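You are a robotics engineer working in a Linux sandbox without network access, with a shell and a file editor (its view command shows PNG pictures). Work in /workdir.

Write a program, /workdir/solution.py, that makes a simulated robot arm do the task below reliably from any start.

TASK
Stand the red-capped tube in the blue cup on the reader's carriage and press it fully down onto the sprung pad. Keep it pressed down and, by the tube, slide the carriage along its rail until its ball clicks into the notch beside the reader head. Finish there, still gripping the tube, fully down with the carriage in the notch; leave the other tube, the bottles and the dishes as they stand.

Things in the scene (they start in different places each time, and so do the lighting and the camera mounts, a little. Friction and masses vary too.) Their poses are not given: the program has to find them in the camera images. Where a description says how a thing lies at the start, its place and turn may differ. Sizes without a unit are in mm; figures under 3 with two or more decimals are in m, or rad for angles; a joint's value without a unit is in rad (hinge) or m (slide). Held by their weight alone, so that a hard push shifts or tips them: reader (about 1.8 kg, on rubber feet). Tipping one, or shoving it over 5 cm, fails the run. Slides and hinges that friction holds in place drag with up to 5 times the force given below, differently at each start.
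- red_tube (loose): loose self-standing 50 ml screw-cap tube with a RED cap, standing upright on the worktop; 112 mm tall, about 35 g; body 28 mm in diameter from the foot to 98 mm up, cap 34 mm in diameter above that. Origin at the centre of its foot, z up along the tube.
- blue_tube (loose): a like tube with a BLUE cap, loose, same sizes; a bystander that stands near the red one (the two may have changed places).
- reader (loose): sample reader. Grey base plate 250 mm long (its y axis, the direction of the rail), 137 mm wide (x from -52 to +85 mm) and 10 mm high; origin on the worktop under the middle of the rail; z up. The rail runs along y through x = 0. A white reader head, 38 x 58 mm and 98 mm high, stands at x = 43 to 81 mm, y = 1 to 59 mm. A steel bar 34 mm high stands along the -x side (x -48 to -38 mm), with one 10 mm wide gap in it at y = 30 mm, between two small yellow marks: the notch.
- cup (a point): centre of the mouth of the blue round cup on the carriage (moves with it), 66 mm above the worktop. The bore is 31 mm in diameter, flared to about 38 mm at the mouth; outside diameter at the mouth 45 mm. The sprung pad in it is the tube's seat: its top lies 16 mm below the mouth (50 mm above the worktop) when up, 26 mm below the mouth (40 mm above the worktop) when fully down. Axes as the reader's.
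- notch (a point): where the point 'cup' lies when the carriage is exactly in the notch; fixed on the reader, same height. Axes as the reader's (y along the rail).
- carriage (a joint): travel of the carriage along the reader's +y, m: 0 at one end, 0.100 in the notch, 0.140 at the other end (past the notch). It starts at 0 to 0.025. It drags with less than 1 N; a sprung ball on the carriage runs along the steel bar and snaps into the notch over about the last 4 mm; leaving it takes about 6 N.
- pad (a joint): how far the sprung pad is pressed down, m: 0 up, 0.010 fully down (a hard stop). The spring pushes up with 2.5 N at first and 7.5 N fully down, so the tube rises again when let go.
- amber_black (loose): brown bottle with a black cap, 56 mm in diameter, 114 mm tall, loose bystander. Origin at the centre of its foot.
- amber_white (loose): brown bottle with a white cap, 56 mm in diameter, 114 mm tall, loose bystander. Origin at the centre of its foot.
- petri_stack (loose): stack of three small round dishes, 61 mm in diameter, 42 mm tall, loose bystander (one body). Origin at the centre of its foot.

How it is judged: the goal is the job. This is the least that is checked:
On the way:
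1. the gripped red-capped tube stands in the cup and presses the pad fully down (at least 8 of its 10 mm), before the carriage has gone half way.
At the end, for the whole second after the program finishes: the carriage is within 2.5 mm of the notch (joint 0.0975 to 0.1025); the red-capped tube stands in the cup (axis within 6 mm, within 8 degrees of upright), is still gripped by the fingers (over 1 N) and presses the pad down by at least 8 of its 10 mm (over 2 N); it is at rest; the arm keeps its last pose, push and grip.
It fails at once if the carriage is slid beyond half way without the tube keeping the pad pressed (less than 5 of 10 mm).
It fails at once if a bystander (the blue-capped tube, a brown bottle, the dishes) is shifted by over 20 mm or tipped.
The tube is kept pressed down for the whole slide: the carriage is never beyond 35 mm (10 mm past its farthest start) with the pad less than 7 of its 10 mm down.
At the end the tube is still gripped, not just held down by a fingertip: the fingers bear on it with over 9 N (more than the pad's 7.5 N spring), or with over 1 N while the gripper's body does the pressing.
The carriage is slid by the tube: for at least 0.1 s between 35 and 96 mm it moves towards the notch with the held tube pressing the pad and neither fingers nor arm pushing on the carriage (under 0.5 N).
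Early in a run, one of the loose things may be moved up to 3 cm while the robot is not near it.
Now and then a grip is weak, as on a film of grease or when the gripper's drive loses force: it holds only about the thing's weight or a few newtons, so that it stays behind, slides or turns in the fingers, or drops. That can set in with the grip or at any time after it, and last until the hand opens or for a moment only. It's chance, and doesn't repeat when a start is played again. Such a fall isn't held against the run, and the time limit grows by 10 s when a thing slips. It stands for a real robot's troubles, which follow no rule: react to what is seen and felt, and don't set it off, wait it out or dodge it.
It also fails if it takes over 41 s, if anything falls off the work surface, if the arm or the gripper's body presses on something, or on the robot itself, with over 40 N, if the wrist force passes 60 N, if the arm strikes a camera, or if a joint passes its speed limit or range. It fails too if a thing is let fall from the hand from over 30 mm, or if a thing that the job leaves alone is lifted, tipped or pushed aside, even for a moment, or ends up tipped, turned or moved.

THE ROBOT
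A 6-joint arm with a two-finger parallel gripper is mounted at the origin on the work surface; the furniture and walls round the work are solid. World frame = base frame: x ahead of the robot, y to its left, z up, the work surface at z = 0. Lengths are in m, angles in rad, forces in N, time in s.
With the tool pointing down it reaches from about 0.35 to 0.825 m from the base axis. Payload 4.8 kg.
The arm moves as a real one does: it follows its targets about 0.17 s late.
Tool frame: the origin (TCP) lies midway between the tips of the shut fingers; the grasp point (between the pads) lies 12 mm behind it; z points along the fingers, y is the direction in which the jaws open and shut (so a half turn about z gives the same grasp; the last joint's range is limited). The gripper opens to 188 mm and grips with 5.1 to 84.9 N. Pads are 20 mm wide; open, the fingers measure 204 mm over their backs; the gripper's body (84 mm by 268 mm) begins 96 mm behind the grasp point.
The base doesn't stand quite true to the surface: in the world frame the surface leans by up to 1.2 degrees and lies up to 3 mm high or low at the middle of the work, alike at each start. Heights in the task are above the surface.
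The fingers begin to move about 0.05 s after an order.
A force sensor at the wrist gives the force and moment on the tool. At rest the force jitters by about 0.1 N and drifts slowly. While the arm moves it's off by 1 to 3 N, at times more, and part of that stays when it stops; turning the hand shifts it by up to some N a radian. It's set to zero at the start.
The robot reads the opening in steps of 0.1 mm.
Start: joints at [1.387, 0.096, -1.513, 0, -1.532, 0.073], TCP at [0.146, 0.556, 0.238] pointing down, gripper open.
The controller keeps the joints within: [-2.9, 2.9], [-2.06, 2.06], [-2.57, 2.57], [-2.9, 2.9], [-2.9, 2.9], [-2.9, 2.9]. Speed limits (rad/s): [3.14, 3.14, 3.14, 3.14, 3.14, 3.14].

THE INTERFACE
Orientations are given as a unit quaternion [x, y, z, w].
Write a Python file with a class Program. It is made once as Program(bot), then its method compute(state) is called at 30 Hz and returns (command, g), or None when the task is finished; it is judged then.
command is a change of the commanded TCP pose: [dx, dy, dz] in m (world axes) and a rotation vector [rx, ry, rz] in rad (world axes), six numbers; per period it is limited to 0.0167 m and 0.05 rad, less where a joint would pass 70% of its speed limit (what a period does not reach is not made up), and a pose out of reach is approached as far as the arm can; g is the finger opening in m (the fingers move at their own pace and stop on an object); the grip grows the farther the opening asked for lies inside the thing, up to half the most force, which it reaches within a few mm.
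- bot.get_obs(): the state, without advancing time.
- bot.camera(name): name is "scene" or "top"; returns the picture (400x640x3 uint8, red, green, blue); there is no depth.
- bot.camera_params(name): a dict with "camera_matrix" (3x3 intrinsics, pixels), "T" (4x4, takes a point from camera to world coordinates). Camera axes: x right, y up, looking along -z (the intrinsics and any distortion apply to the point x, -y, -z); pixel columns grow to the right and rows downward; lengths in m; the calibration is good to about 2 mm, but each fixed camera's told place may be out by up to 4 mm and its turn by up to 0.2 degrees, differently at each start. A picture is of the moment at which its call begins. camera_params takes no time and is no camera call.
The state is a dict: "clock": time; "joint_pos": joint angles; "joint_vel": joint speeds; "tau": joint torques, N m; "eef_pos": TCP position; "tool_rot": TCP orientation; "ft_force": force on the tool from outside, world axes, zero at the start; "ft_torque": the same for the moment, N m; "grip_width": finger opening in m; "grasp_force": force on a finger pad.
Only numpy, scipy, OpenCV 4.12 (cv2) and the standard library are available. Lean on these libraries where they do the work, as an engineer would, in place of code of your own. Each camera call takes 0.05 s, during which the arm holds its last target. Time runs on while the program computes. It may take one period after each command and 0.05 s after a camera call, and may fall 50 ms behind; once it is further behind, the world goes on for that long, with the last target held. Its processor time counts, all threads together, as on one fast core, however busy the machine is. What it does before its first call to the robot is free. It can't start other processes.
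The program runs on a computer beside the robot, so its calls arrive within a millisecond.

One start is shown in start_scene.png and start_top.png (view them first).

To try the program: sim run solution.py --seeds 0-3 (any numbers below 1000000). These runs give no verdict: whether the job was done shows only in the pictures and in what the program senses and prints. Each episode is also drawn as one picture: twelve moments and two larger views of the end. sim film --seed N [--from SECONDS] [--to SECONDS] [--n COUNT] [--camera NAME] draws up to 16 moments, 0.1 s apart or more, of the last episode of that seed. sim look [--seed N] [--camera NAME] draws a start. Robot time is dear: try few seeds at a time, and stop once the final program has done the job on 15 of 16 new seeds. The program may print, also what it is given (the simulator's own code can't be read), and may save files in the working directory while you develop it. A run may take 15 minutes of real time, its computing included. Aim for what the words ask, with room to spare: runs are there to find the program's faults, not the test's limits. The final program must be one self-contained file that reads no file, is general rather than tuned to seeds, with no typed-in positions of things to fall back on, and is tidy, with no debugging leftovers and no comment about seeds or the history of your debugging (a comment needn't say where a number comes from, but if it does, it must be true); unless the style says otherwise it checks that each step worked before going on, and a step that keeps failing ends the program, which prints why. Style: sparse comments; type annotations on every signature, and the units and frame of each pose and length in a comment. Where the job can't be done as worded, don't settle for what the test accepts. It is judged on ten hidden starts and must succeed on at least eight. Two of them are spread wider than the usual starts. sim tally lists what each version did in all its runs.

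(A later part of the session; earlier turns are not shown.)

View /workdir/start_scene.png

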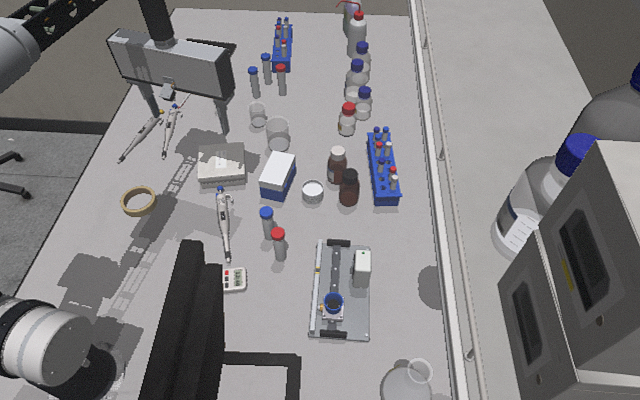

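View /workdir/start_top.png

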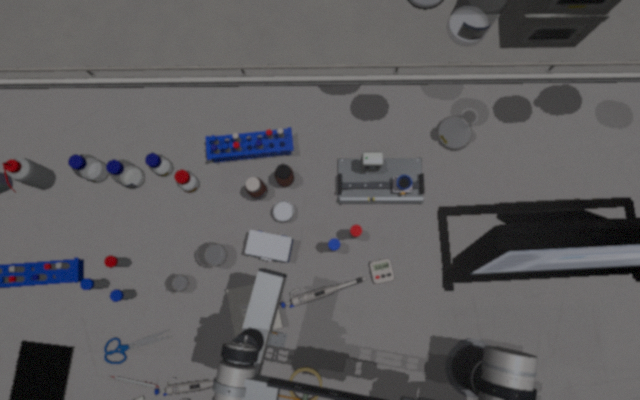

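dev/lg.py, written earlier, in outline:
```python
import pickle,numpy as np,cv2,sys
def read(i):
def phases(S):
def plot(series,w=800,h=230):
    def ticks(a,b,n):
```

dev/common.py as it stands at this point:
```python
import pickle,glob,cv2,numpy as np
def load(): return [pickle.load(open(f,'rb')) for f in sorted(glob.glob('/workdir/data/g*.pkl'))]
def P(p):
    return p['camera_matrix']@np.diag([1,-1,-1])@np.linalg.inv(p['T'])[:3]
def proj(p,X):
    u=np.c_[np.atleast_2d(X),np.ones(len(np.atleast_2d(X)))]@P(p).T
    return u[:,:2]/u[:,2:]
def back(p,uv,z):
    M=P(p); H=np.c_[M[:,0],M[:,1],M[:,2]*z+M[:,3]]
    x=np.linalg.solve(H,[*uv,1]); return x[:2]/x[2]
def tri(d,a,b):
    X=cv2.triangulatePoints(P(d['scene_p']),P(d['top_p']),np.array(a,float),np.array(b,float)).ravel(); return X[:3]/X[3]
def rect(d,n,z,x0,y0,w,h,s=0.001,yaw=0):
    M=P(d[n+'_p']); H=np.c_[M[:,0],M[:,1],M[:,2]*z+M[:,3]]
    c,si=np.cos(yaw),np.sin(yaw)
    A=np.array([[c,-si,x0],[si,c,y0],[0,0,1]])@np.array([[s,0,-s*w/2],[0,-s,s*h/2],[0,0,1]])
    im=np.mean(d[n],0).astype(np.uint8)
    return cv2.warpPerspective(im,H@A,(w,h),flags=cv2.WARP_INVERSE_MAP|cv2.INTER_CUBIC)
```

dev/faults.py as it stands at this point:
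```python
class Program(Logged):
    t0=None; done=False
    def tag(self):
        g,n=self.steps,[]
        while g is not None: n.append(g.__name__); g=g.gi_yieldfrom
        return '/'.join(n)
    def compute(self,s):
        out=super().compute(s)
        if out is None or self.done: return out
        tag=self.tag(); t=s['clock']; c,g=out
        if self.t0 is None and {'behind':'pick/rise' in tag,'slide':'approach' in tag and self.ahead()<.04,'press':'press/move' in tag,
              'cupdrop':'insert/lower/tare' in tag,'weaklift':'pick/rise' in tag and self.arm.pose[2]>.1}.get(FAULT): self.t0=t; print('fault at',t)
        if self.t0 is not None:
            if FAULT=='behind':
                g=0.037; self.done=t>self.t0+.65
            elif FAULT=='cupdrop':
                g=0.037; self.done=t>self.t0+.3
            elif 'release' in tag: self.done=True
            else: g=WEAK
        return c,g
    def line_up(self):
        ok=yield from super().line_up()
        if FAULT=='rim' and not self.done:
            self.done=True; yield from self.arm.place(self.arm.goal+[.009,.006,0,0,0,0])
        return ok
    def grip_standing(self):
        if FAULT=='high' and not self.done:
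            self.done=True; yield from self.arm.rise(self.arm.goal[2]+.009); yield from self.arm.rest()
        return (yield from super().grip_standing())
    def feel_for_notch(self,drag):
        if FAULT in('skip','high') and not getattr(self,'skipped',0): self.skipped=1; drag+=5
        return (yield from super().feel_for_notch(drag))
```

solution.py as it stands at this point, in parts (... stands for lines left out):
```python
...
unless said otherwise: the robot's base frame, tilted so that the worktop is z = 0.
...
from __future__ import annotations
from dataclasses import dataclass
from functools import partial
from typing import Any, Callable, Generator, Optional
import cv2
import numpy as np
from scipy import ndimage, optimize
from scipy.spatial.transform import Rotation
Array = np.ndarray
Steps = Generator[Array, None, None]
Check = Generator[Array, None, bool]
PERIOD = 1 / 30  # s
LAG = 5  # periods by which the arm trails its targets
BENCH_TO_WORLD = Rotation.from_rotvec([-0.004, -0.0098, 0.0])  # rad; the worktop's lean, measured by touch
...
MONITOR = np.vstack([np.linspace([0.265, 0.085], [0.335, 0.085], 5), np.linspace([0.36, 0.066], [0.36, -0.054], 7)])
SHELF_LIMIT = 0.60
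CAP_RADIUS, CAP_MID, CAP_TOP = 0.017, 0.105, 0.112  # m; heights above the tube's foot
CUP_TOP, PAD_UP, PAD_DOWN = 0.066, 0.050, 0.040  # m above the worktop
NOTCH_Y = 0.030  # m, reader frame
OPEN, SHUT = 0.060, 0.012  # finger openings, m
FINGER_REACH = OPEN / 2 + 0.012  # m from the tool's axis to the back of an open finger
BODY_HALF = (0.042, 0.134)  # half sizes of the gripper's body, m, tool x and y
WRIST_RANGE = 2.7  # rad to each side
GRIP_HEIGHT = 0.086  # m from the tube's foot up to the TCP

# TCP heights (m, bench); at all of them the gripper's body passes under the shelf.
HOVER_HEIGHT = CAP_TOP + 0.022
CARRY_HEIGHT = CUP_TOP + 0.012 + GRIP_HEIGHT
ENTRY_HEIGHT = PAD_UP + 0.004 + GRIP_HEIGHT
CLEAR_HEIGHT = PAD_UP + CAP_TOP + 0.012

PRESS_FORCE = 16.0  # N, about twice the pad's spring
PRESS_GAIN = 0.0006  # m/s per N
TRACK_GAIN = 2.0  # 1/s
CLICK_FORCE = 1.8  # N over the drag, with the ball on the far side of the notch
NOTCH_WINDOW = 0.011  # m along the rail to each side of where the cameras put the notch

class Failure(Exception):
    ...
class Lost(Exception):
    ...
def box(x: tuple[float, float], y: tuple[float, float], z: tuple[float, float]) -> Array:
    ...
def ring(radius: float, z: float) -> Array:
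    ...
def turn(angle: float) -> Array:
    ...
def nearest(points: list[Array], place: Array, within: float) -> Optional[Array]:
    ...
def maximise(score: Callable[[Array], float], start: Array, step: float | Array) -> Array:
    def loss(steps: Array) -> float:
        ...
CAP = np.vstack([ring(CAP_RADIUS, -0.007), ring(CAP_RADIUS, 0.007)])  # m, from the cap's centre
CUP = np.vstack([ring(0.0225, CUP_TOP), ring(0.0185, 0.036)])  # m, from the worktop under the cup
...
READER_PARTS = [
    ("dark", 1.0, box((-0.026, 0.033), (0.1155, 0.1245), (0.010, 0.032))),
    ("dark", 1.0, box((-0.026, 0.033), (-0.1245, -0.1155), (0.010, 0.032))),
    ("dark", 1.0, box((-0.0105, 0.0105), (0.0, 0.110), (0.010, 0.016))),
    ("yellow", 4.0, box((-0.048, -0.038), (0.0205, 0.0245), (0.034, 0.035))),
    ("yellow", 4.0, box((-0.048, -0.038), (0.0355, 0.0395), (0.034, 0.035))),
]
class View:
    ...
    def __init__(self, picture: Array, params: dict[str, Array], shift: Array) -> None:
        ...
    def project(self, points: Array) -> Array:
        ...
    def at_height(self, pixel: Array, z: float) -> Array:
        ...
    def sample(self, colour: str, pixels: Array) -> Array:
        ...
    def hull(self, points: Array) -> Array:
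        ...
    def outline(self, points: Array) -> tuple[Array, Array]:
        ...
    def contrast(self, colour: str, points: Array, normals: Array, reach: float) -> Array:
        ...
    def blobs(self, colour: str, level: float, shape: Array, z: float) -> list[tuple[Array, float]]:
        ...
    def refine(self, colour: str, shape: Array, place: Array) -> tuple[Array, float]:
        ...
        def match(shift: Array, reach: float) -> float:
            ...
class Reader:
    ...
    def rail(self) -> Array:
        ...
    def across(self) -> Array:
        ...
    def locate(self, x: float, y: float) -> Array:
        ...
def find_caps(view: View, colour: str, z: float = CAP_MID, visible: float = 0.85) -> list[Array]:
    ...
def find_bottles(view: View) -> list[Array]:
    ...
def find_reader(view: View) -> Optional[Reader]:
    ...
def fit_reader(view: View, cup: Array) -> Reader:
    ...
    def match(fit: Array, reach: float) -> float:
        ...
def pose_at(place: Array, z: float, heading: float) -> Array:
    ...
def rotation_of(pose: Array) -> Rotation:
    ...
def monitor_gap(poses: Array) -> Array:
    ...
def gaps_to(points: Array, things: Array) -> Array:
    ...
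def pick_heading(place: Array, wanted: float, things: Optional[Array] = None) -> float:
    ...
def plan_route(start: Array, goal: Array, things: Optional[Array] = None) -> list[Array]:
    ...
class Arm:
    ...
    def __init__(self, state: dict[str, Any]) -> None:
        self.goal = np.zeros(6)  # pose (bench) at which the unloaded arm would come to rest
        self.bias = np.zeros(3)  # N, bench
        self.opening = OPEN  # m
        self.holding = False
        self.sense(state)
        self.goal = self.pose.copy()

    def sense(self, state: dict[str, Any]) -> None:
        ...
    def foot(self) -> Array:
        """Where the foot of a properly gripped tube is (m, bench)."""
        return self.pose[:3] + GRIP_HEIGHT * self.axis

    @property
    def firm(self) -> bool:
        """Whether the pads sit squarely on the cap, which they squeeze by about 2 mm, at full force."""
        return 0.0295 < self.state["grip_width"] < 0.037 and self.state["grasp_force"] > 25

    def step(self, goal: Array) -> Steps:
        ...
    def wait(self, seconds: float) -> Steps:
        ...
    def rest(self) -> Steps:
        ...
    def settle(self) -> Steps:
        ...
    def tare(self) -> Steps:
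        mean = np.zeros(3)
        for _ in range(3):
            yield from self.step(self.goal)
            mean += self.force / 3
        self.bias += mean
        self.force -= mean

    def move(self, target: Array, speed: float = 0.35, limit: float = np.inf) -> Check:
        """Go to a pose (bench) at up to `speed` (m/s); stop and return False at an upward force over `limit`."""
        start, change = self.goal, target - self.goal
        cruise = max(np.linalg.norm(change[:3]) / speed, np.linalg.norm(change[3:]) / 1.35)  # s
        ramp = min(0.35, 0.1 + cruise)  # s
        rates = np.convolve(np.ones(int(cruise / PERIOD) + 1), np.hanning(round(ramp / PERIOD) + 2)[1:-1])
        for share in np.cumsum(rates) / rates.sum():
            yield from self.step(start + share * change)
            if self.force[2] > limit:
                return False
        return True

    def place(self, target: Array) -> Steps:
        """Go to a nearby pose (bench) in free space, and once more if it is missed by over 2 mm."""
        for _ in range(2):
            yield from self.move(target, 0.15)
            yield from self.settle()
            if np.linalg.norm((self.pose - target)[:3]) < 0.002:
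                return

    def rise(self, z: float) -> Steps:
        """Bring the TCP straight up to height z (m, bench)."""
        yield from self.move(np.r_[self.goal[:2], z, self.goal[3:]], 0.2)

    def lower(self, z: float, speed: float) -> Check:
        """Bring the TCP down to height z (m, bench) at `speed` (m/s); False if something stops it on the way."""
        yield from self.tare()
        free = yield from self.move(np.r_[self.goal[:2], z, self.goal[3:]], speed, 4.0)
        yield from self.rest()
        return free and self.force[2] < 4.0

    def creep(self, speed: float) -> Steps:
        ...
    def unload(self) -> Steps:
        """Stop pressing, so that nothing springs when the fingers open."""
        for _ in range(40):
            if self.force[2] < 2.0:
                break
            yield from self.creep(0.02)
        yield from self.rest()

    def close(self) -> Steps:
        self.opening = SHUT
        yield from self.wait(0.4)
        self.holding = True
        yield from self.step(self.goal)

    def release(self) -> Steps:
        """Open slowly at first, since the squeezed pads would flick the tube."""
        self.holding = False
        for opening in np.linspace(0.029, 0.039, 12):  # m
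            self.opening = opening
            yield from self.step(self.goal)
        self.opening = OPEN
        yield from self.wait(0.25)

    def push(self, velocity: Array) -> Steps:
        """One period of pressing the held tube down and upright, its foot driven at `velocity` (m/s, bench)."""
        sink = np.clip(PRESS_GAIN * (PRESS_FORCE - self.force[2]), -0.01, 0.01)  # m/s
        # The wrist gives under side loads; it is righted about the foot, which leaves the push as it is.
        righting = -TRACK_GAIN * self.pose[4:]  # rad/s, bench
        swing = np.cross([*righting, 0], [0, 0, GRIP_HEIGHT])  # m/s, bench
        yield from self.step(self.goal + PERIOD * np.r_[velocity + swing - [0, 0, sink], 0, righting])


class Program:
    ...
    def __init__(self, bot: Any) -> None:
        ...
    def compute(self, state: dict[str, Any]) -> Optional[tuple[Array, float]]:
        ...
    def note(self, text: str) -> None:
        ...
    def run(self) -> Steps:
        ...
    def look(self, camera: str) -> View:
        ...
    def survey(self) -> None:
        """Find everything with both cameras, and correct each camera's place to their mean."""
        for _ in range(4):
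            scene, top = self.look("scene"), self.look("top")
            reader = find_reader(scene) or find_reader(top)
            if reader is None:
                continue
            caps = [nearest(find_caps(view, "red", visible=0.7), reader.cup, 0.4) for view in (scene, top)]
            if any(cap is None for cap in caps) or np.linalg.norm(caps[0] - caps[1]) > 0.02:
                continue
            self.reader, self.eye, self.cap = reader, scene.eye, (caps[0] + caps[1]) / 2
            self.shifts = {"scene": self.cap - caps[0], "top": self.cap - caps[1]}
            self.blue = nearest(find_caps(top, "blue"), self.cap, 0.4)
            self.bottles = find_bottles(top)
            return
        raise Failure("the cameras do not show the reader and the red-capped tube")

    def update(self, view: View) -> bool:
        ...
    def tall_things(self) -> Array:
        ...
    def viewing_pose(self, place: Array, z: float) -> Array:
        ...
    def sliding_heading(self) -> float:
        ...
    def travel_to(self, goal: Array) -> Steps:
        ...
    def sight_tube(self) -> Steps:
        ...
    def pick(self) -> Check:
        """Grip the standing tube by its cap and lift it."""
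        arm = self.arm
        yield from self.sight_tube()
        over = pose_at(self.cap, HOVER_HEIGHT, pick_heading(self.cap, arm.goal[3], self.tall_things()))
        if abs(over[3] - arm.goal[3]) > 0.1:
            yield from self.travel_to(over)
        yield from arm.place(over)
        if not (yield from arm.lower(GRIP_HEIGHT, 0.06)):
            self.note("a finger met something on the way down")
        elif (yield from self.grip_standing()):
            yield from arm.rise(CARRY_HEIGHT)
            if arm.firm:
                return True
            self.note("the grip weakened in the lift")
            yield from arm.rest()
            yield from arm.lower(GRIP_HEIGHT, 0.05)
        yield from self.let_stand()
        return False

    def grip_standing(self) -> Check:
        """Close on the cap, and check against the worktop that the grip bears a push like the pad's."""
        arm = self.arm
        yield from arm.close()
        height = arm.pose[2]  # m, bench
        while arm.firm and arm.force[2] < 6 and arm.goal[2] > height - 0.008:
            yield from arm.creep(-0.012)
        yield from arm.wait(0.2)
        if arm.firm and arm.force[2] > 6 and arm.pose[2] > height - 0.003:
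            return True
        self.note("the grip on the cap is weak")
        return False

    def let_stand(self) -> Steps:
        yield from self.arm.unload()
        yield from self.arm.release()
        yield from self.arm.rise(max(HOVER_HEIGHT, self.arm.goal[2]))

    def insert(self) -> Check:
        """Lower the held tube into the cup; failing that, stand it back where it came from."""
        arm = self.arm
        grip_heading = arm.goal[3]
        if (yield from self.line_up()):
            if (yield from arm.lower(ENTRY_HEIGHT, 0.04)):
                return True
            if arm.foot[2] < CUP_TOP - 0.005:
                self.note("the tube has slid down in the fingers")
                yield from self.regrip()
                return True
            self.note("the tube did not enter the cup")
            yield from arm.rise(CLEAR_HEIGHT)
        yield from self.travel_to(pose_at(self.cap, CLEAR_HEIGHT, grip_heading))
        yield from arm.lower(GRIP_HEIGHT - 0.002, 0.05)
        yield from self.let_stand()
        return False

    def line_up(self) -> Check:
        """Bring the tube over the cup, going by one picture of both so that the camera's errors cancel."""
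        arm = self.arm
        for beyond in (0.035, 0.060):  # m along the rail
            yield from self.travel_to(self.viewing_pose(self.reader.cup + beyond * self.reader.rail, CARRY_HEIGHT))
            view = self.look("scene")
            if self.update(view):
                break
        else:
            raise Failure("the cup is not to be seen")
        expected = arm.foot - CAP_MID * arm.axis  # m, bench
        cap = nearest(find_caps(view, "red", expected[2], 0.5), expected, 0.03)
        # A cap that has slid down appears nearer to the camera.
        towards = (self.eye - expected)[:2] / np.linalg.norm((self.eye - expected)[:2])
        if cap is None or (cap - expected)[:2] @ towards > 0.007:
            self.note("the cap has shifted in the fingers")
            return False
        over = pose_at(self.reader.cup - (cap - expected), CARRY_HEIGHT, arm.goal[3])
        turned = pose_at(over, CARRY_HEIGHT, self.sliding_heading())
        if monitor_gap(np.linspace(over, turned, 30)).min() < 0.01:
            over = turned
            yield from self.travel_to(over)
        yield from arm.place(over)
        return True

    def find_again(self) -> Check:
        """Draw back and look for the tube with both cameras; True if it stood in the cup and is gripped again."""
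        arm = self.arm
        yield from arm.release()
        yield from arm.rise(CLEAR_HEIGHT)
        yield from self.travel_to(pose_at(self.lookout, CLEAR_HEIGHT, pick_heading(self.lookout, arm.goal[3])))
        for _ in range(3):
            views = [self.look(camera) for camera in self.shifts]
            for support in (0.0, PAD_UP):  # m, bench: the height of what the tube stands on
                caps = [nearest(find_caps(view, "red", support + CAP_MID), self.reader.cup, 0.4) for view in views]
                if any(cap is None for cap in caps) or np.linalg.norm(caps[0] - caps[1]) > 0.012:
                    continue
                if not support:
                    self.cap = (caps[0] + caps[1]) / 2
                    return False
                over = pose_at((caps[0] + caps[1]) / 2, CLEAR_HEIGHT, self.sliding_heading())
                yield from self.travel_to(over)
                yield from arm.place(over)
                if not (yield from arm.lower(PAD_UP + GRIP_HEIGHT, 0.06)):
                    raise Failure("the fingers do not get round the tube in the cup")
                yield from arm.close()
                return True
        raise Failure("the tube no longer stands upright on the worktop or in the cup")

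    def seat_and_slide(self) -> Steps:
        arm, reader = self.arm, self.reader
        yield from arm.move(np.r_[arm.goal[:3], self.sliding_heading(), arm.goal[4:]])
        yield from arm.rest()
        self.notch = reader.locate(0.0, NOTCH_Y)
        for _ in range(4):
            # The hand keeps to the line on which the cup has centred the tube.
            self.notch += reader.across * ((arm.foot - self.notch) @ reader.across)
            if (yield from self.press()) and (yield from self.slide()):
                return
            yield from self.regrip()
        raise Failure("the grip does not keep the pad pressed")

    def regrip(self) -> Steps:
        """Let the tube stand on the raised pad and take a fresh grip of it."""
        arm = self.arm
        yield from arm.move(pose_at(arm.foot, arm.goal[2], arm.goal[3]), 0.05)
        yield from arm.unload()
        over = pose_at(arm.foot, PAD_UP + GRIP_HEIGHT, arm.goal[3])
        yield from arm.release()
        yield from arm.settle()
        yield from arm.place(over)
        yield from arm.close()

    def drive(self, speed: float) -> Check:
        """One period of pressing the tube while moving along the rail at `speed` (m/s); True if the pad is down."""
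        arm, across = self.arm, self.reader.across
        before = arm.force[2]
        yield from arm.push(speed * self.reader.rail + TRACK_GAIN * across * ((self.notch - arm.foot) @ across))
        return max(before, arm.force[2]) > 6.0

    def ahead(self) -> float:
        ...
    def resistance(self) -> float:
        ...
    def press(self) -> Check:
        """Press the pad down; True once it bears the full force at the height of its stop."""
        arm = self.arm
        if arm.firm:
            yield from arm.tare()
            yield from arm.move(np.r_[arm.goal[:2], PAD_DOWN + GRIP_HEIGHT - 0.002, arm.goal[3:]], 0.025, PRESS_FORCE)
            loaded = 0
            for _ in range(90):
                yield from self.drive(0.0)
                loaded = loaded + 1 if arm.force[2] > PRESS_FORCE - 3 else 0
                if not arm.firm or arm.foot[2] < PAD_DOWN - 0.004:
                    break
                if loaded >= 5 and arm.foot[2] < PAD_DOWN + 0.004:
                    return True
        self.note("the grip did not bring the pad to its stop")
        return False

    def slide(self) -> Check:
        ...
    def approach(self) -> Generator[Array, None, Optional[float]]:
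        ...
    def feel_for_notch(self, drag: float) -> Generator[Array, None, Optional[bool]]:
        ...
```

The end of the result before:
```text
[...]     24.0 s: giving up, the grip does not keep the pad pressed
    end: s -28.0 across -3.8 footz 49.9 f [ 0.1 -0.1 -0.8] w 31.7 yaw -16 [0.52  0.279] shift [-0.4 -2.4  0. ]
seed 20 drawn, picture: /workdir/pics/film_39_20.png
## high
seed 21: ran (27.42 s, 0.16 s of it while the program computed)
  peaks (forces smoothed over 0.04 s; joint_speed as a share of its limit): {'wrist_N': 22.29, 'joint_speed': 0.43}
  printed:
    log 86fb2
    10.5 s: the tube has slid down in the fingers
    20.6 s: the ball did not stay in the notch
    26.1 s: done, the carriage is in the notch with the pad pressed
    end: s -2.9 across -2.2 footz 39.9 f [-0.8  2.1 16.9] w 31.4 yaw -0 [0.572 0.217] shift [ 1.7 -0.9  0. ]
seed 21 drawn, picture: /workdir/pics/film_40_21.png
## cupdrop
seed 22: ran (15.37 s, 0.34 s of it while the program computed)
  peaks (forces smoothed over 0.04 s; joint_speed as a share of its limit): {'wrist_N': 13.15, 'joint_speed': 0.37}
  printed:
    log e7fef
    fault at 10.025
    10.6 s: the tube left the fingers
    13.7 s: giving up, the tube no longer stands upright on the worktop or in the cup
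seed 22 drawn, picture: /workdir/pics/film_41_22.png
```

```bash
cd /workdir; python3 - <<'E'
import sys; sys.path.insert(0,'dev')
from lg import *
S,P=read('a3bca'); phases(S)
last=None
for s in S:
    k=round(s['gf']/3)
    if k!=last and s['t']>5: print('  %.2f w %.1f gf %.1f'%(s['t'],s['w']*1e3,s['gf']),s['tag'])
    last=k
t=np.array([s['t'] for s in S]); cv2.imwrite('pics/z1.png',np.vstack([plot([('gf',t,np.array([s['gf'] for s in S])),('fz',t,np.array([s['f'][2] for s in S])),('footz',t,np.array([s['foot'][2]*1e3 for s in S]).clip(0,60))],1400,400)]))
S,P=read('e7fef'); phases([s for s in S if s['t']>9.5])
cv2.imwrite('pics/z2.png',np.hstack([cv2.resize(P[-2][1][180:380,240:420,::-1],None,fx=4,fy=4),cv2.resize(P[-1][1][100:300,300:480,::-1],None,fx=4,fy=4)]))
E
```

View /workdir/pics/z1.png

View /workdir/pics/z2.png

```text
0.00 pick/sight_tube/travel_to [147.9 556.6 236.1] [75.2  0.2  0.8] f [0. 0. 0.] w 188.1 gf 0
2.49 pick/sight_tube/travel_to/settle [392.8 379.2 143.5] [-76.5   0.3   0.1] f [ 2.5 -1.9 -0.1] w 60.0 gf 0
2.83 pick/place [397.4 373.4 138.6] [-80.1   0.1   0.2] f [ 0.8 -0.5  0.3] w 60.0 gf 0
3.01 pick/place/settle [397.4 372.6 137.2] [-80.2  -0.    0.2] f [ 0.5 -0.9  0.7] w 60.0 gf 0
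3.24 pick/place [397.5 371.2 133. ] [-80.3  -0.2   0.1] f [ 0.5 -1.1  0.5] w 60.0 gf 0
3.38 pick/place/settle [396.9 371.9 132.8] [-80.2  -0.2   0. ] f [ 0.6 -1.   0.5] w 60.0 gf 0
3.58 pick/lower/tare [395.4 374.  132.8] [-80.   -0.1  -0. ] f [ 0.7 -1.1  0.4] w 60.0 gf 0
3.67 pick/lower [395.1 374.3 132.8] [-79.9  -0.1  -0. ] f [-0.1  0.   0.1] w 60.0 gf 0
4.97 pick/grip_standing/grip_standing/close [394.8 375.5  87. ] [-79.9  -0.   -0. ] f [ 0.   0.3 -0.2] w 60.0 gf 0
5.41 pick/grip_standing/grip_standing/creep [394.8 375.4  86.8] [-79.9  -0.   -0. ] f [ 0.1 -0.1  0.3] w 31.6 gf 42
5.64 pick/grip_standing/grip_standing [394.9 375.4  86.8] [-79.9  -0.   -0. ] f [0.  0.1 6.1] w 31.6 gf 42
5.84 pick/rise [394.9 375.4  86.7] [-79.9  -0.1  -0. ] f [ 0.1  0.  10.5] w 31.6 gf 42
6.58 insert/line_up/line_up/travel_to [395.2 374.9 152.4] [-79.9  -0.1   0.1] f [-0.5 -0.8 -0.8] w 31.6 gf 42
7.31 insert/line_up/line_up/travel_to/settle [517.7 317.7 167.1] [-91.2  -0.   -0.6] f [ 3.1 -1.8 -1.1] w 31.6 gf 42
7.64 insert/line_up/line_up/place [528.8 313.9 165.2] [-92.5   0.2  -0.1] f [-0.3  0.3 -0.8] w 31.6 gf 42
8.30 insert/line_up/line_up/place/settle [520.6 288.4 163.5] [-92.6  -0.1   0.3] f [-0.8 -0.6 -0.2] w 31.6 gf 42
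8.63 insert/lower/tare [520.1 280.3 163.5] [-92.7  -0.1   0.2] f [-0.2  0.3 -0.7] w 31.6 gf 42
8.73 insert/lower [520.2 280.5 163.5] [-92.7  -0.1   0.1] f [-0.1  0.1 -0. ] w 31.6 gf 42
9.83 seat_and_slide [520.1 281.4 140.3] [-92.6  -0.1   0. ] f [-0.4  0.1  0.4] w 31.6 gf 42
11.47 seat_and_slide/regrip [520.2 281.3 139.1] [-15.3  -0.1   0.1] f [0.2 0.6 0.2] w 32.8 gf 2
11.57 seat_and_slide/regrip/unload [520.  281.3 139.1] [-15.3  -0.1   0.1] f [0.2 0.3 0.6] w 32.8 gf 2
11.77 seat_and_slide/regrip/release [519.6 281.8 139. ] [-15.3  -0.    0.2] f [0.3 0.5 0.2] w 31.8 gf 43
12.43 seat_and_slide/regrip/settle [520.2 282.3 139.5] [-15.4   0.1   0.1] f [-0.1  0.7  0.6] w 59.4 gf 0
12.63 seat_and_slide/regrip/place [520.5 282.2 140.1] [-15.5   0.1   0. ] f [-0.2  0.7  0.3] w 60.0 gf 0
12.77 seat_and_slide/regrip/place/settle [520.8 282.4 140.1] [-15.5   0.2  -0. ] f [0.2 0.7 0.6] w 60.0 gf 0
12.97 seat_and_slide/regrip/close [519.7 281.8 136.8] [-15.7   0.1   0. ] f [0.1 0.6 0.5] w 60.0 gf 0
13.40 seat_and_slide/regrip [519.5 280.5 135.9] [-15.6  -0.    0. ] f [ 0.4 -0.   0. ] w 32.0 gf 14
13.53 seat_and_slide/regrip/unload [519.3 280.9 135.9] [-15.6  -0.    0. ] f [0.2 0.4 0.6] w 32.1 gf 11
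13.73 seat_and_slide/regrip/release [518.9 280.4 135.7] [-15.6  -0.1   0. ] f [0.  0.4 0.3] w 32.1 gf 11
14.40 seat_and_slide/regrip/settle [519.  280.4 135.9] [-15.5  -0.1  -0. ] f [0.2 0.9 0.6] w 59.4 gf 0
14.60 seat_and_slide/regrip/place [519.  280.4 135.9] [-15.5  -0.1  -0. ] f [0.1 1.  0.5] w 60.0 gf 0
14.70 seat_and_slide/regrip/place/settle [519.  280.4 135.9] [-15.5  -0.1  -0. ] f [0.1 1.1 0.6] w 60.0 gf 0
14.90 seat_and_slide/regrip/close [519.  280.4 136.5] [-15.5  -0.1  -0.1] f [0.  1.1 0.6] w 60.0 gf 0
15.33 seat_and_slide/press/tare [518.5 280.4 136.2] [-15.6  -0.1  -0. ] f [ 0.2 -0.2  1.5] w 31.5 gf 42
15.43 seat_and_slide/press [518.6 280.4 136.1] [-15.6  -0.1  -0. ] f [ 0.3 -0.1 -0. ] w 31.5 gf 42
16.27 seat_and_slide/press/drive/push [518.8 280.5 125.6] [-15.7   0.1  -0.1] f [-0.   1.2 -1. ] w 32.0 gf 3
16.30 seat_and_slide/regrip [518.8 280.5 125. ] [-15.7   0.1  -0. ] f [ 0.   0.8 -1.1] w 32.0 gf 3
16.40 seat_and_slide/regrip/unload [518.8 280.5 124. ] [-15.7   0.   -0. ] f [ 0.1  0.4 -1.1] w 32.0 gf 3
16.60 seat_and_slide/regrip/release [519.  279.9 123.4] [-15.7   0.1   0. ] f [-0.   0.4 -0.7] w 32.0 gf 3
17.27 seat_and_slide/regrip/settle [518.7 280.3 123.1] [-15.7   0.1   0.1] f [ 0.   0.8 -1.3] w 59.4 gf 0
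17.47 seat_and_slide/regrip/place [518.8 280.2 123.1] [-15.7   0.1   0.1] f [-0.   0.9 -1.4] w 60.0 gf 0
17.73 seat_and_slide/regrip/place/settle [517.9 279.7 123.6] [-15.7   0.    0.3] f [ 0.4  0.6 -2.1] w 60.0 gf 0
18.03 seat_and_slide/regrip/place [518.4 279.6 133.5] [-15.6  -0.    0.2] f [-0.1  0.9 -1.3] w 60.0 gf 0
18.17 seat_and_slide/regrip/place/settle [518.9 279.4 135. ] [-15.6  -0.    0.1] f [-0.5  0.8 -1.4] w 60.0 gf 0
18.37 seat_and_slide/regrip/close [519.8 279.7 138. ] [-15.5   0.   -0.2] f [ 0.1  1.1 -1.3] w 60.0 gf 0
18.80 seat_and_slide/press/tare [519.4 280.3 138.4] [-15.4  -0.   -0.2] f [ 0.   0.7 -1.2] w 31.6 gf 42
18.90 seat_and_slide/press [519.4 280.2 138.4] [-15.4  -0.   -0.2] f [ 0.2  0.1 -0.2] w 31.6 gf 42
19.77 seat_and_slide/press/drive/push [520.9 281.  128.8] [-15.4   0.1  -0.5] f [-0.2 -0.5  6.4] w 31.6 gf 42
20.17 seat_and_slide/slide/approach/drive/push [521.4 281.  127.8] [-15.4   0.1  -0.5] f [-0.9 -0.4 18. ] w 31.6 gf 42
21.50 seat_and_slide/regrip [533.  337.8 124.6] [-15.6   0.5   0.3] f [-1.1  3.3 -0.8] w 33.1 gf 0
21.83 seat_and_slide/regrip/unload [531.4 343.7 122.1] [-15.4   0.1   0.6] f [ 0.4  0.2 -0.3] w 33.3 gf 0
22.13 seat_and_slide/regrip/release [532.9 339.7 123.4] [-15.5   0.   -0. ] f [-0.1  0.1  0. ] w 33.3 gf 0
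22.80 seat_and_slide/regrip/settle [532.4 339.1 123.9] [-15.5  -0.   -0.1] f [ 0.1 -0.  -0.2] w 59.4 gf 0
23.00 seat_and_slide/regrip/place [532.3 339.3 123.9] [-15.4  -0.   -0. ] f [ 0.1  0.  -0.1] w 60.0 gf 0
23.23 seat_and_slide/regrip/place/settle [531.6 338.9 125.2] [-15.4  -0.1   0. ] f [ 0.1 -0.1 -1.2] w 60.0 gf 0
23.53 seat_and_slide/regrip/close [532.3 339.2 134.9] [-15.5  -0.1   0. ] f [-0.1 -0.1 -0.3] w 60.0 gf 0
23.97  [532.9 339.6 135.9] [-15.5  -0.   -0. ] f [ 0.1 -0.1 -0.8] w 31.7 gf 42
  5.21 w 31.6 gf 42.4 pick/grip_standing/grip_standing/close/wait
  11.17 w 31.7 gf 31.8 seat_and_slide/rest/wait
  11.20 w 32.2 gf 10.0 seat_and_slide/rest/wait
  11.23 w 32.6 gf 3.6 seat_and_slide/rest/wait
  11.77 w 31.8 gf 43.0 seat_and_slide/regrip/release
  11.93 w 31.8 gf 25.9 seat_and_slide/regrip/release
  11.97 w 32.2 gf 11.0 seat_and_slide/regrip/release
  12.00 w 32.8 gf 2.1 seat_and_slide/regrip/release
  12.03 w 33.4 gf 0.0 seat_and_slide/regrip/release
  13.20 w 31.6 gf 42.4 seat_and_slide/regrip/close/wait
  13.37 w 31.6 gf 31.8 seat_and_slide/regrip/close
  13.40 w 32.0 gf 14.2 seat_and_slide/regrip/move
  13.43 w 32.1 gf 11.6 seat_and_slide/regrip/move
  13.80 w 31.6 gf 42.8 seat_and_slide/regrip/release
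  13.87 w 31.5 gf 38.2 seat_and_slide/regrip/release
  13.90 w 31.7 gf 22.7 seat_and_slide/regrip/release
  13.93 w 32.1 gf 8.8 seat_and_slide/regrip/release
  13.97 w 32.7 gf 0.9 seat_and_slide/regrip/release
  15.13 w 31.5 gf 42.3 seat_and_slide/regrip/close/wait
  15.77 w 31.5 gf 31.7 seat_and_slide/press/move
  15.80 w 32.0 gf 10.0 seat_and_slide/press/move
  15.83 w 32.3 gf 3.8 seat_and_slide/press/move
  16.67 w 31.1 gf 43.1 seat_and_slide/regrip/release
  16.73 w 30.9 gf 29.6 seat_and_slide/regrip/release
  16.77 w 31.3 gf 13.3 seat_and_slide/regrip/release
  16.80 w 31.8 gf 3.1 seat_and_slide/regrip/release
  16.83 w 32.6 gf 0.1 seat_and_slide/regrip/release
  18.60 w 31.6 gf 42.2 seat_and_slide/regrip/close/wait
  21.43 w 32.1 gf 9.1 seat_and_slide/slide/approach/drive/push
  21.47 w 32.8 gf 2.2 seat_and_slide/slide/approach/drive/push
  21.50 w 33.1 gf 0.2 seat_and_slide/regrip/move
  21.63 w 33.3 gf 1.6 seat_and_slide/regrip/move
  21.67 w 33.3 gf 0.6 seat_and_slide/regrip/move
  22.20 w 32.4 gf 4.6 seat_and_slide/regrip/release
  22.23 w 31.3 gf 33.2 seat_and_slide/regrip/release
  22.27 w 31.2 gf 28.8 seat_and_slide/regrip/release
  22.30 w 31.5 gf 16.9 seat_and_slide/regrip/release
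  22.33 w 32.0 gf 6.7 seat_and_slide/regrip/release
  22.37 w 32.7 gf 1.1 seat_and_slide/regrip/release
  23.77 w 31.7 gf 42.2 seat_and_slide/regrip/close/wait
9.53 insert/line_up/line_up/place/settle [525.7 215.5 163.9] [-94.5  -0.4   0.5] f [ 0.4 -0.5 -0.7] w 31.8 gf 42
9.72 insert/line_up/line_up/place [526.8 215.6 164. ] [-94.4  -0.2   0.2] f [-0.4  0.2 -0.5] w 31.8 gf 42
9.82 insert/line_up/line_up/place/settle [527.2 215.7 164. ] [-94.4  -0.2   0.1] f [-0.5  0.1 -0.5] w 31.8 gf 42
10.03 insert/lower/tare [527.7 217.3 164. ] [-94.3   0.   -0.1] f [ 0.2 -0.  -0.6] w 31.8 gf 42
10.12 insert/lower [527.5 218.3 164. ] [-94.2   0.1  -0.1] f [-0.   0.   0.2] w 34.8 gf 0
10.56 find_again/release [527.5 219.9 160.7] [-94.1   0.2  -0.3] f [-0.4 -0.9  3.6] w 19.8 gf 2
11.22 find_again/rise [526.6 219.6 154.4] [-94.1   0.1  -0.1] f [-1.6  0.1  6.3] w 59.4 gf 3
11.53 find_again/travel_to [524.3 218.7 158.4] [-94.1  -0.1   0.3] f [-1.2 -0.2  1.5] w 60.0 gf 1
13.29 find_again/travel_to/settle [153.9 552.  175.7] [-73.1   0.9   0.2] f [-8.6  7.8 -0.4] w 60.0 gf 0
13.66  [146.1 559.4 174.3] [-72.9   0.2   0. ] f [-0.8 -0.2  0.2] w 60.0 gf 0
```

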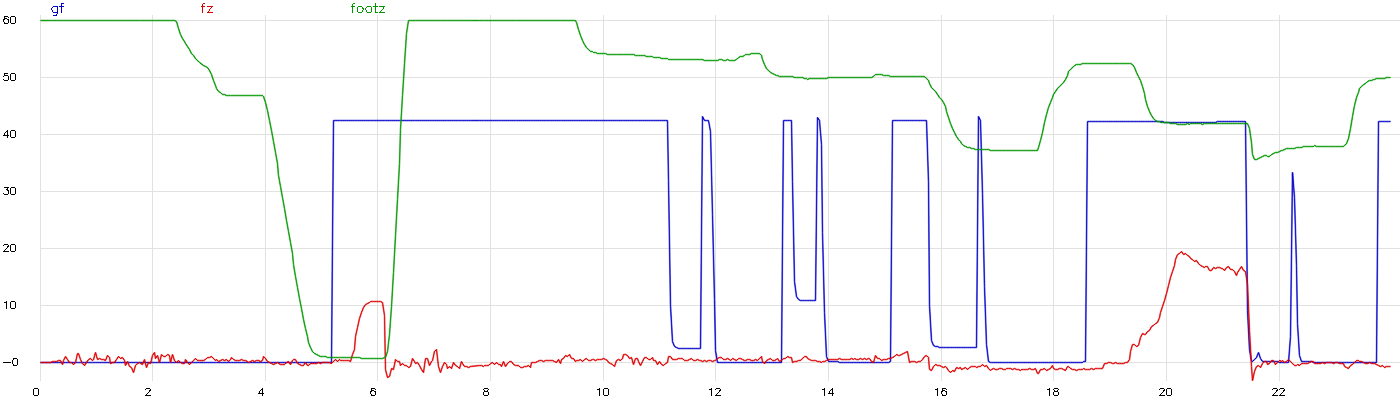

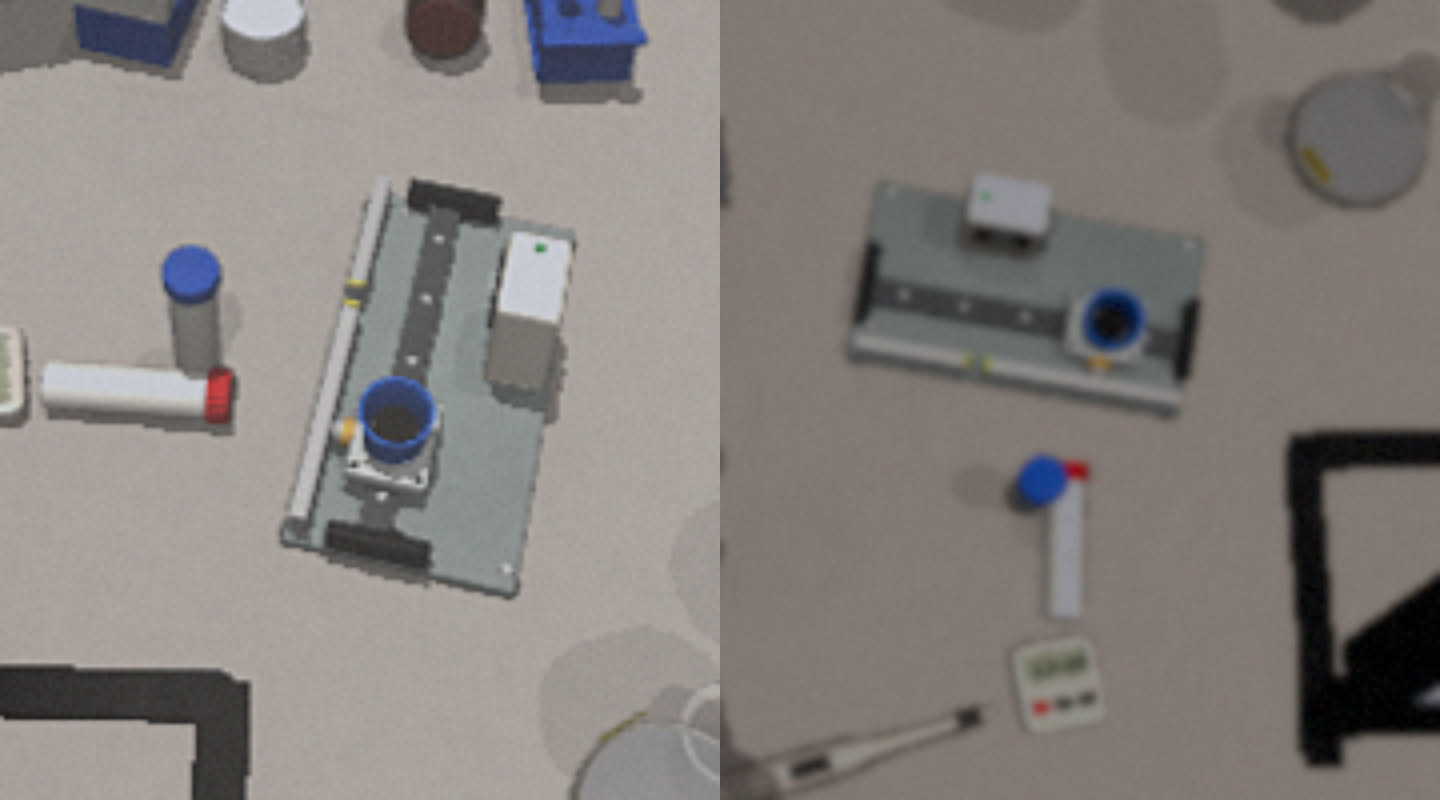

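```bash
cd /workdir; python3 - <<'E'
s=open('solution.py').read()
def rep(a,b):
    global s
    assert s.count(a)==1,(s.count(a),a)
    s=s.replace(a,b)
rep('''ENTRY_HEIGHT = PAD_UP + 0.004 + GRIP_HEIGHT
CLEAR_HEIGHT = PAD_UP + CAP_TOP + 0.012
''','''CLEAR_HEIGHT = PAD_UP + CAP_TOP + 0.018
''')
rep('''        self.holding = False
        self.sense(state)''','''        self.holding = False
        self.reach = GRIP_HEIGHT  # m along the fingers from the TCP to the held tube's foot
        self.sense(state)''')
rep('''        """Where the foot of a properly gripped tube is (m, bench)."""
        return self.pose[:3] + GRIP_HEIGHT * self.axis

    @property
    def firm(self) -> bool:
        """Whether the pads sit squarely on the cap, which they squeeze by about 2 mm, at full force."""
        return 0.0295 < self.state["grip_width"] < 0.037 and self.state["grasp_force"] > 25
''','''        """Where the held tube's foot is (m, bench)."""
        return self.pose[:3] + self.reach * self.axis

    def on_cap(self) -> bool:
        """Whether the pads sit squarely on the cap, which they squeeze by about 2 mm."""
        return 0.0295 < self.state["grip_width"] < 0.037

    def firm(self) -> bool:
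        return self.on_cap() and self.state["grasp_force"] > 25

    def free(self) -> bool:
        return self.force[2] < 4.0

    def can_press(self) -> bool:
        return self.firm() and self.force[2] < PRESS_FORCE
''')
s=s.replace("arm.firm ","arm.firm() ").replace("arm.firm:","arm.firm():")
rep('''speed: float = 0.35, limit: float = np.inf) -> Check:
        """Go to a pose (bench) at up to `speed` (m/s); stop and return False at an upward force over `limit`."""''','''speed: float = 0.35, as_long_as: Optional[Callable[[], bool]] = None) -> Check:
        """Go to a pose (bench) at up to `speed` (m/s); stop and return False once `as_long_as` fails."""''')
rep("            if self.force[2] > limit:","            if as_long_as is not None and not as_long_as():")
rep('''    def rise(self, z: float) -> Steps:
        """Bring the TCP straight up to height z (m, bench)."""
        yield from self.move(np.r_[self.goal[:2], z, self.goal[3:]], 0.2)
''','''    def to_height(self, z: float, speed: float = 0.2, as_long_as: Optional[Callable[[], bool]] = None) -> Check:
        """Move straight up or down until the TCP is at height z (m, bench)."""
        return (yield from self.move(np.r_[self.goal[:2], z, self.goal[3:]], speed, as_long_as))
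''')
rep('''        free = yield from self.move(np.r_[self.goal[:2], z, self.goal[3:]], speed, 4.0)
        yield from self.rest()
        return free and self.force[2] < 4.0
''','''        arrived = yield from self.to_height(z, speed, self.free)
        yield from self.rest()
        return arrived and self.free()
''')
rep('''    def close(self) -> Steps:
        self.opening = SHUT
        yield from self.wait(0.4)
        self.holding = True
''','''    def close(self, support: float) -> Steps:
        """Grip the tube, which stands at height `support` (m, bench)."""
        self.opening = SHUT
        yield from self.wait(0.4)
        self.holding, self.reach = True, self.pose[2] - support
''')
rep("[0, 0, GRIP_HEIGHT])  # m/s, bench","[0, 0, self.reach])  # m/s, bench")
rep('''    def push(self''','''    def regrip(self, support: float) -> Steps:
        """Let the tube stand at height `support` (m, bench) and take a fresh grip of it."""
        yield from self.move(pose_at(self.foot, self.goal[2], self.goal[3]))
        yield from self.unload()
        over = pose_at(self.foot, support + GRIP_HEIGHT, self.goal[3])
        yield from self.release()
        self.goal = self.pose.copy()
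        yield from self.place(over)
        yield from self.close(support)

    def push(self''')
a=s.index("    def regrip(self) -> Steps:"); b=s.index("    def drive(")
s=s[:a]+s[b:]
a=s.index("        elif (yield from self.grip_standing()):"); b=s.index("    def line_up(")
s=s[:a]+'''        elif (yield from self.grip_standing()):
            if (yield from arm.to_height(CARRY_HEIGHT, as_long_as=arm.firm)):
                return True
            self.note("the grip weakened in the lift")
            yield from arm.to_height(arm.reach + 0.02, 0.15)
            yield from arm.rest()
            yield from arm.lower(arm.reach, 0.04)
        yield from self.let_stand()
        return False

    def grip_standing(self) -> Check:
        """Close on the cap, and check against the worktop that the grip bears a push like the pad's."""
        arm = self.arm
        for attempt in range(3):
            yield from arm.regrip(0.0) if attempt else arm.close(0.0)
            if not arm.on_cap():
                self.note("the fingers are not squarely on the cap")
                break
            while arm.firm() and arm.force[2] < 6 and arm.goal[2] > arm.reach - 0.008:
                yield from arm.creep(-0.012)
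            yield from arm.wait(0.2)
            if arm.firm() and arm.force[2] > 6 and arm.foot[2] > -0.003:
                return True
            self.note("the grip on the cap is weak")
        return False

    def let_stand(self) -> Steps:
        yield from self.arm.unload()
        yield from self.arm.release()
        yield from self.arm.to_height(max(HOVER_HEIGHT, self.arm.goal[2]))

    def insert(self) -> Check:
        """Lower the held tube into the cup; failing that, stand it back where it came from."""
        arm = self.arm
        grip_heading = arm.goal[3]
        if (yield from self.line_up()):
            unhindered = yield from arm.lower(PAD_UP + 0.004 + arm.reach, 0.04)
            if arm.foot[2] < CUP_TOP - 0.005:
                if not unhindered or arm.reach > GRIP_HEIGHT + 0.005:
                    self.note("the tube has slid down in the fingers")
                    yield from arm.regrip(PAD_UP)
                return True
            self.note("the tube did not enter the cup")
            yield from arm.to_height(CLEAR_HEIGHT)
        yield from self.travel_to(pose_at(self.cap, CLEAR_HEIGHT, grip_heading))
        yield from arm.lower(GRIP_HEIGHT - 0.002, 0.05)
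        yield from self.let_stand()
        return False

'''+s[b:]
a=s.index("        # A cap that has slid down"); b=s.index("        if monitor_gap(np.linspace")
s=s[:a]+'''        if cap is None:
            self.note("the cap is not to be seen between the fingers")
            return False
        # A cap that has slid down appears shifted towards the camera, by `sight` for each unit of slide.
        offset, sight = (cap - expected) * [1, 1, 0], (self.eye - expected) / (self.eye - expected)[2] * [1, 1, 0]
        slide = offset @ sight / (sight @ sight)  # m
        if slide > 0.010:
            arm.reach, offset = arm.reach + slide, offset - slide * sight
            yield from arm.to_height(CLEAR_HEIGHT, 0.1)
        over = pose_at(self.reader.cup - offset, CLEAR_HEIGHT if slide > 0.010 else CARRY_HEIGHT, arm.goal[3])
        turned = pose_at(over, over[2], self.sliding_heading())
'''+s[b:]
rep('''        yield from arm.release()
        yield from arm.rise(CLEAR_HEIGHT)
''','''        arm.holding = False
        yield from arm.to_height(CLEAR_HEIGHT)
        yield from arm.rest()
        arm.opening = OPEN
''')
rep('''                yield from arm.close()
''','''                yield from arm.close(PAD_UP)
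''')
rep('''        for _ in range(4):
            # The hand keeps to the line on which the cup has centred the tube.
            self.notch += reader.across * ((arm.foot - self.notch) @ reader.across)
            if (yield from self.press()) and (yield from self.slide()):
                return
            yield from self.regrip()
''','''        # The hand keeps to the line on which the cup has centred the tube.
        self.notch += reader.across * ((arm.foot - self.notch) @ reader.across)
        for attempt in range(8):
            if attempt:
                yield from arm.regrip(PAD_UP)
            if (yield from self.press()) and (yield from self.slide()):
                return
''')
rep("yield from arm.move(np.r_[arm.goal[:2], PAD_DOWN + GRIP_HEIGHT - 0.002, arm.goal[3:]], 0.025, PRESS_FORCE)","yield from arm.to_height(PAD_DOWN + arm.reach - 0.002, 0.025, arm.can_press)")
rep('''        self.note("the grip did not bring the pad to its stop")''','''        self.note("the pad did not come to its stop" if arm.firm() else "the grip has weakened")''')
open('solution.py','w').write(s)
f=open('dev/faults.py').read()
f=f.replace("'pick/rise'","'pick/to_height'").replace("'press/move'","'press/to_height'")
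f=f.replace("self.done=True; yield from self.arm.rise(self.arm.goal[2]+.009); yield from self.arm.rest()\n","self.done=True; yield from self.arm.to_height(self.arm.goal[2]+.015); yield from self.arm.rest()\n            ok=yield from super().grip_standing(); self.arm.reach=GRIP_HEIGHT; return ok\n").replace("FAULT in('skip','high')","FAULT=='skip'")
open('dev/faults.py','w').write(f)
E
grep -n "rise(\|\.firm[^(]" solution.py
mkdir -p looks; for i in $(seq 100 179); do p=$(sim look --seed $i --camera top | sed 's/picture: //'); mv $p looks/$i.png; done; ls looks | wc -l
cat > dev/spread.py <<'E'
import sys,glob; sys.path.insert(0,'/workdir')
from common import load
from solution import *
d=load()[0]; ref=cv2.cvtColor(d['top'][0],cv2.COLOR_RGB2GRAY); sift=cv2.SIFT_create(contrastThreshold=.015); k0,d0=sift.detectAndCompute(ref,None); rows=[]
for f in sorted(glob.glob('looks/*.png')):
    im=cv2.imread(f)[...,::-1]; k,de=sift.detectAndCompute(cv2.cvtColor(im,cv2.COLOR_RGB2GRAY),None)
    m=[a for a,b in cv2.BFMatcher().knnMatch(de,d0,k=2) if a.distance<.75*b.distance]
    H,_=cv2.findHomography(np.float32([k[a.queryIdx].pt for a in m]),np.float32([k0[a.trainIdx].pt for a in m]),cv2.RANSAC,2)
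    v=View(cv2.warpPerspective(np.ascontiguousarray(im),H,(640,400),borderMode=cv2.BORDER_REPLICATE),d['top_p'],np.zeros(3)); r=find_reader(v)
    if r is None: print(f,'no reader'); continue
    c=nearest(find_caps(v,'red',visible=.7),r.cup,.4)
    if c is None: print(f,'no cap'); continue
    b=nearest(find_caps(v,'blue'),c,.4); bo=min(np.linalg.norm((x-c)[:2]) for x in find_bottles(v))
    rows.append([int(f[6:9]),*r.cup[:2]*1e3,np.degrees(r.yaw),r.locate(0,.03)[0]*1e3,*c[:2]*1e3,np.linalg.norm(c-b)*1e3 if b is not None else 999,bo*1e3,np.linalg.norm(MONITOR-r.cup[:2],axis=1).min()*1e3,np.linalg.norm(MONITOR-c[:2],axis=1).min()*1e3,np.linalg.norm((c-r.cup)[:2])*1e3,np.linalg.norm((c-r.locate(.062,.03))[:2])*1e3])
R=np.array(rows)
for j,n in enumerate('cupx cupy yaw notchx capx capy blue bottle cup-mon cap-mon cap-cup cap-head'.split(),1):
    o=R[:,j].argsort(); print(n,[(int(R[i,0]),round(R[i,j])) for i in o[:3]],[(int(R[i,0]),round(R[i,j])) for i in o[-3:]])
E
python3 dev/spread.py
```

```text
590:            if (yield from arm.to_height(CARRY_HEIGHT, as_long_as=arm.firm)):
80
cupx [(154, 428), (128, 429), (139, 439)] [(177, 562), (141, 567), (164, 571)]
cupy [(126, 146), (120, 153), (164, 162)] [(148, 335), (139, 346), (100, 357)]
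yaw [(172, -33), (125, -31), (159, -27)] [(142, 26), (111, 28), (153, 30)]
notchx [(128, 398), (154, 409), (151, 451)] [(105, 563), (141, 567), (164, 569)]
capx [(117, 296), (155, 297), (101, 306)] [(107, 487), (140, 492), (113, 493)]
capy [(151, 130), (104, 133), (154, 138)] [(140, 432), (113, 438), (158, 448)]
blue [(141, 61), (116, 62), (110, 63)] [(113, 248), (140, 250), (128, 352)]
bottle [(113, 79), (140, 104), (158, 112)] [(151, 401), (134, 417), (148, 423)]
cup-mon [(113, 167), (123, 167), (172, 172)] [(176, 302), (177, 305), (111, 308)]
cap-mon [(104, 83), (148, 110), (154, 114)] [(158, 377), (140, 381), (113, 387)]
cap-cup [(108, 96), (174, 102), (162, 103)] [(126, 265), (150, 273), (117, 294)]
cap-head [(178, 157), (130, 161), (129, 161)] [(117, 293), (119, 297), (148, 298)]
```

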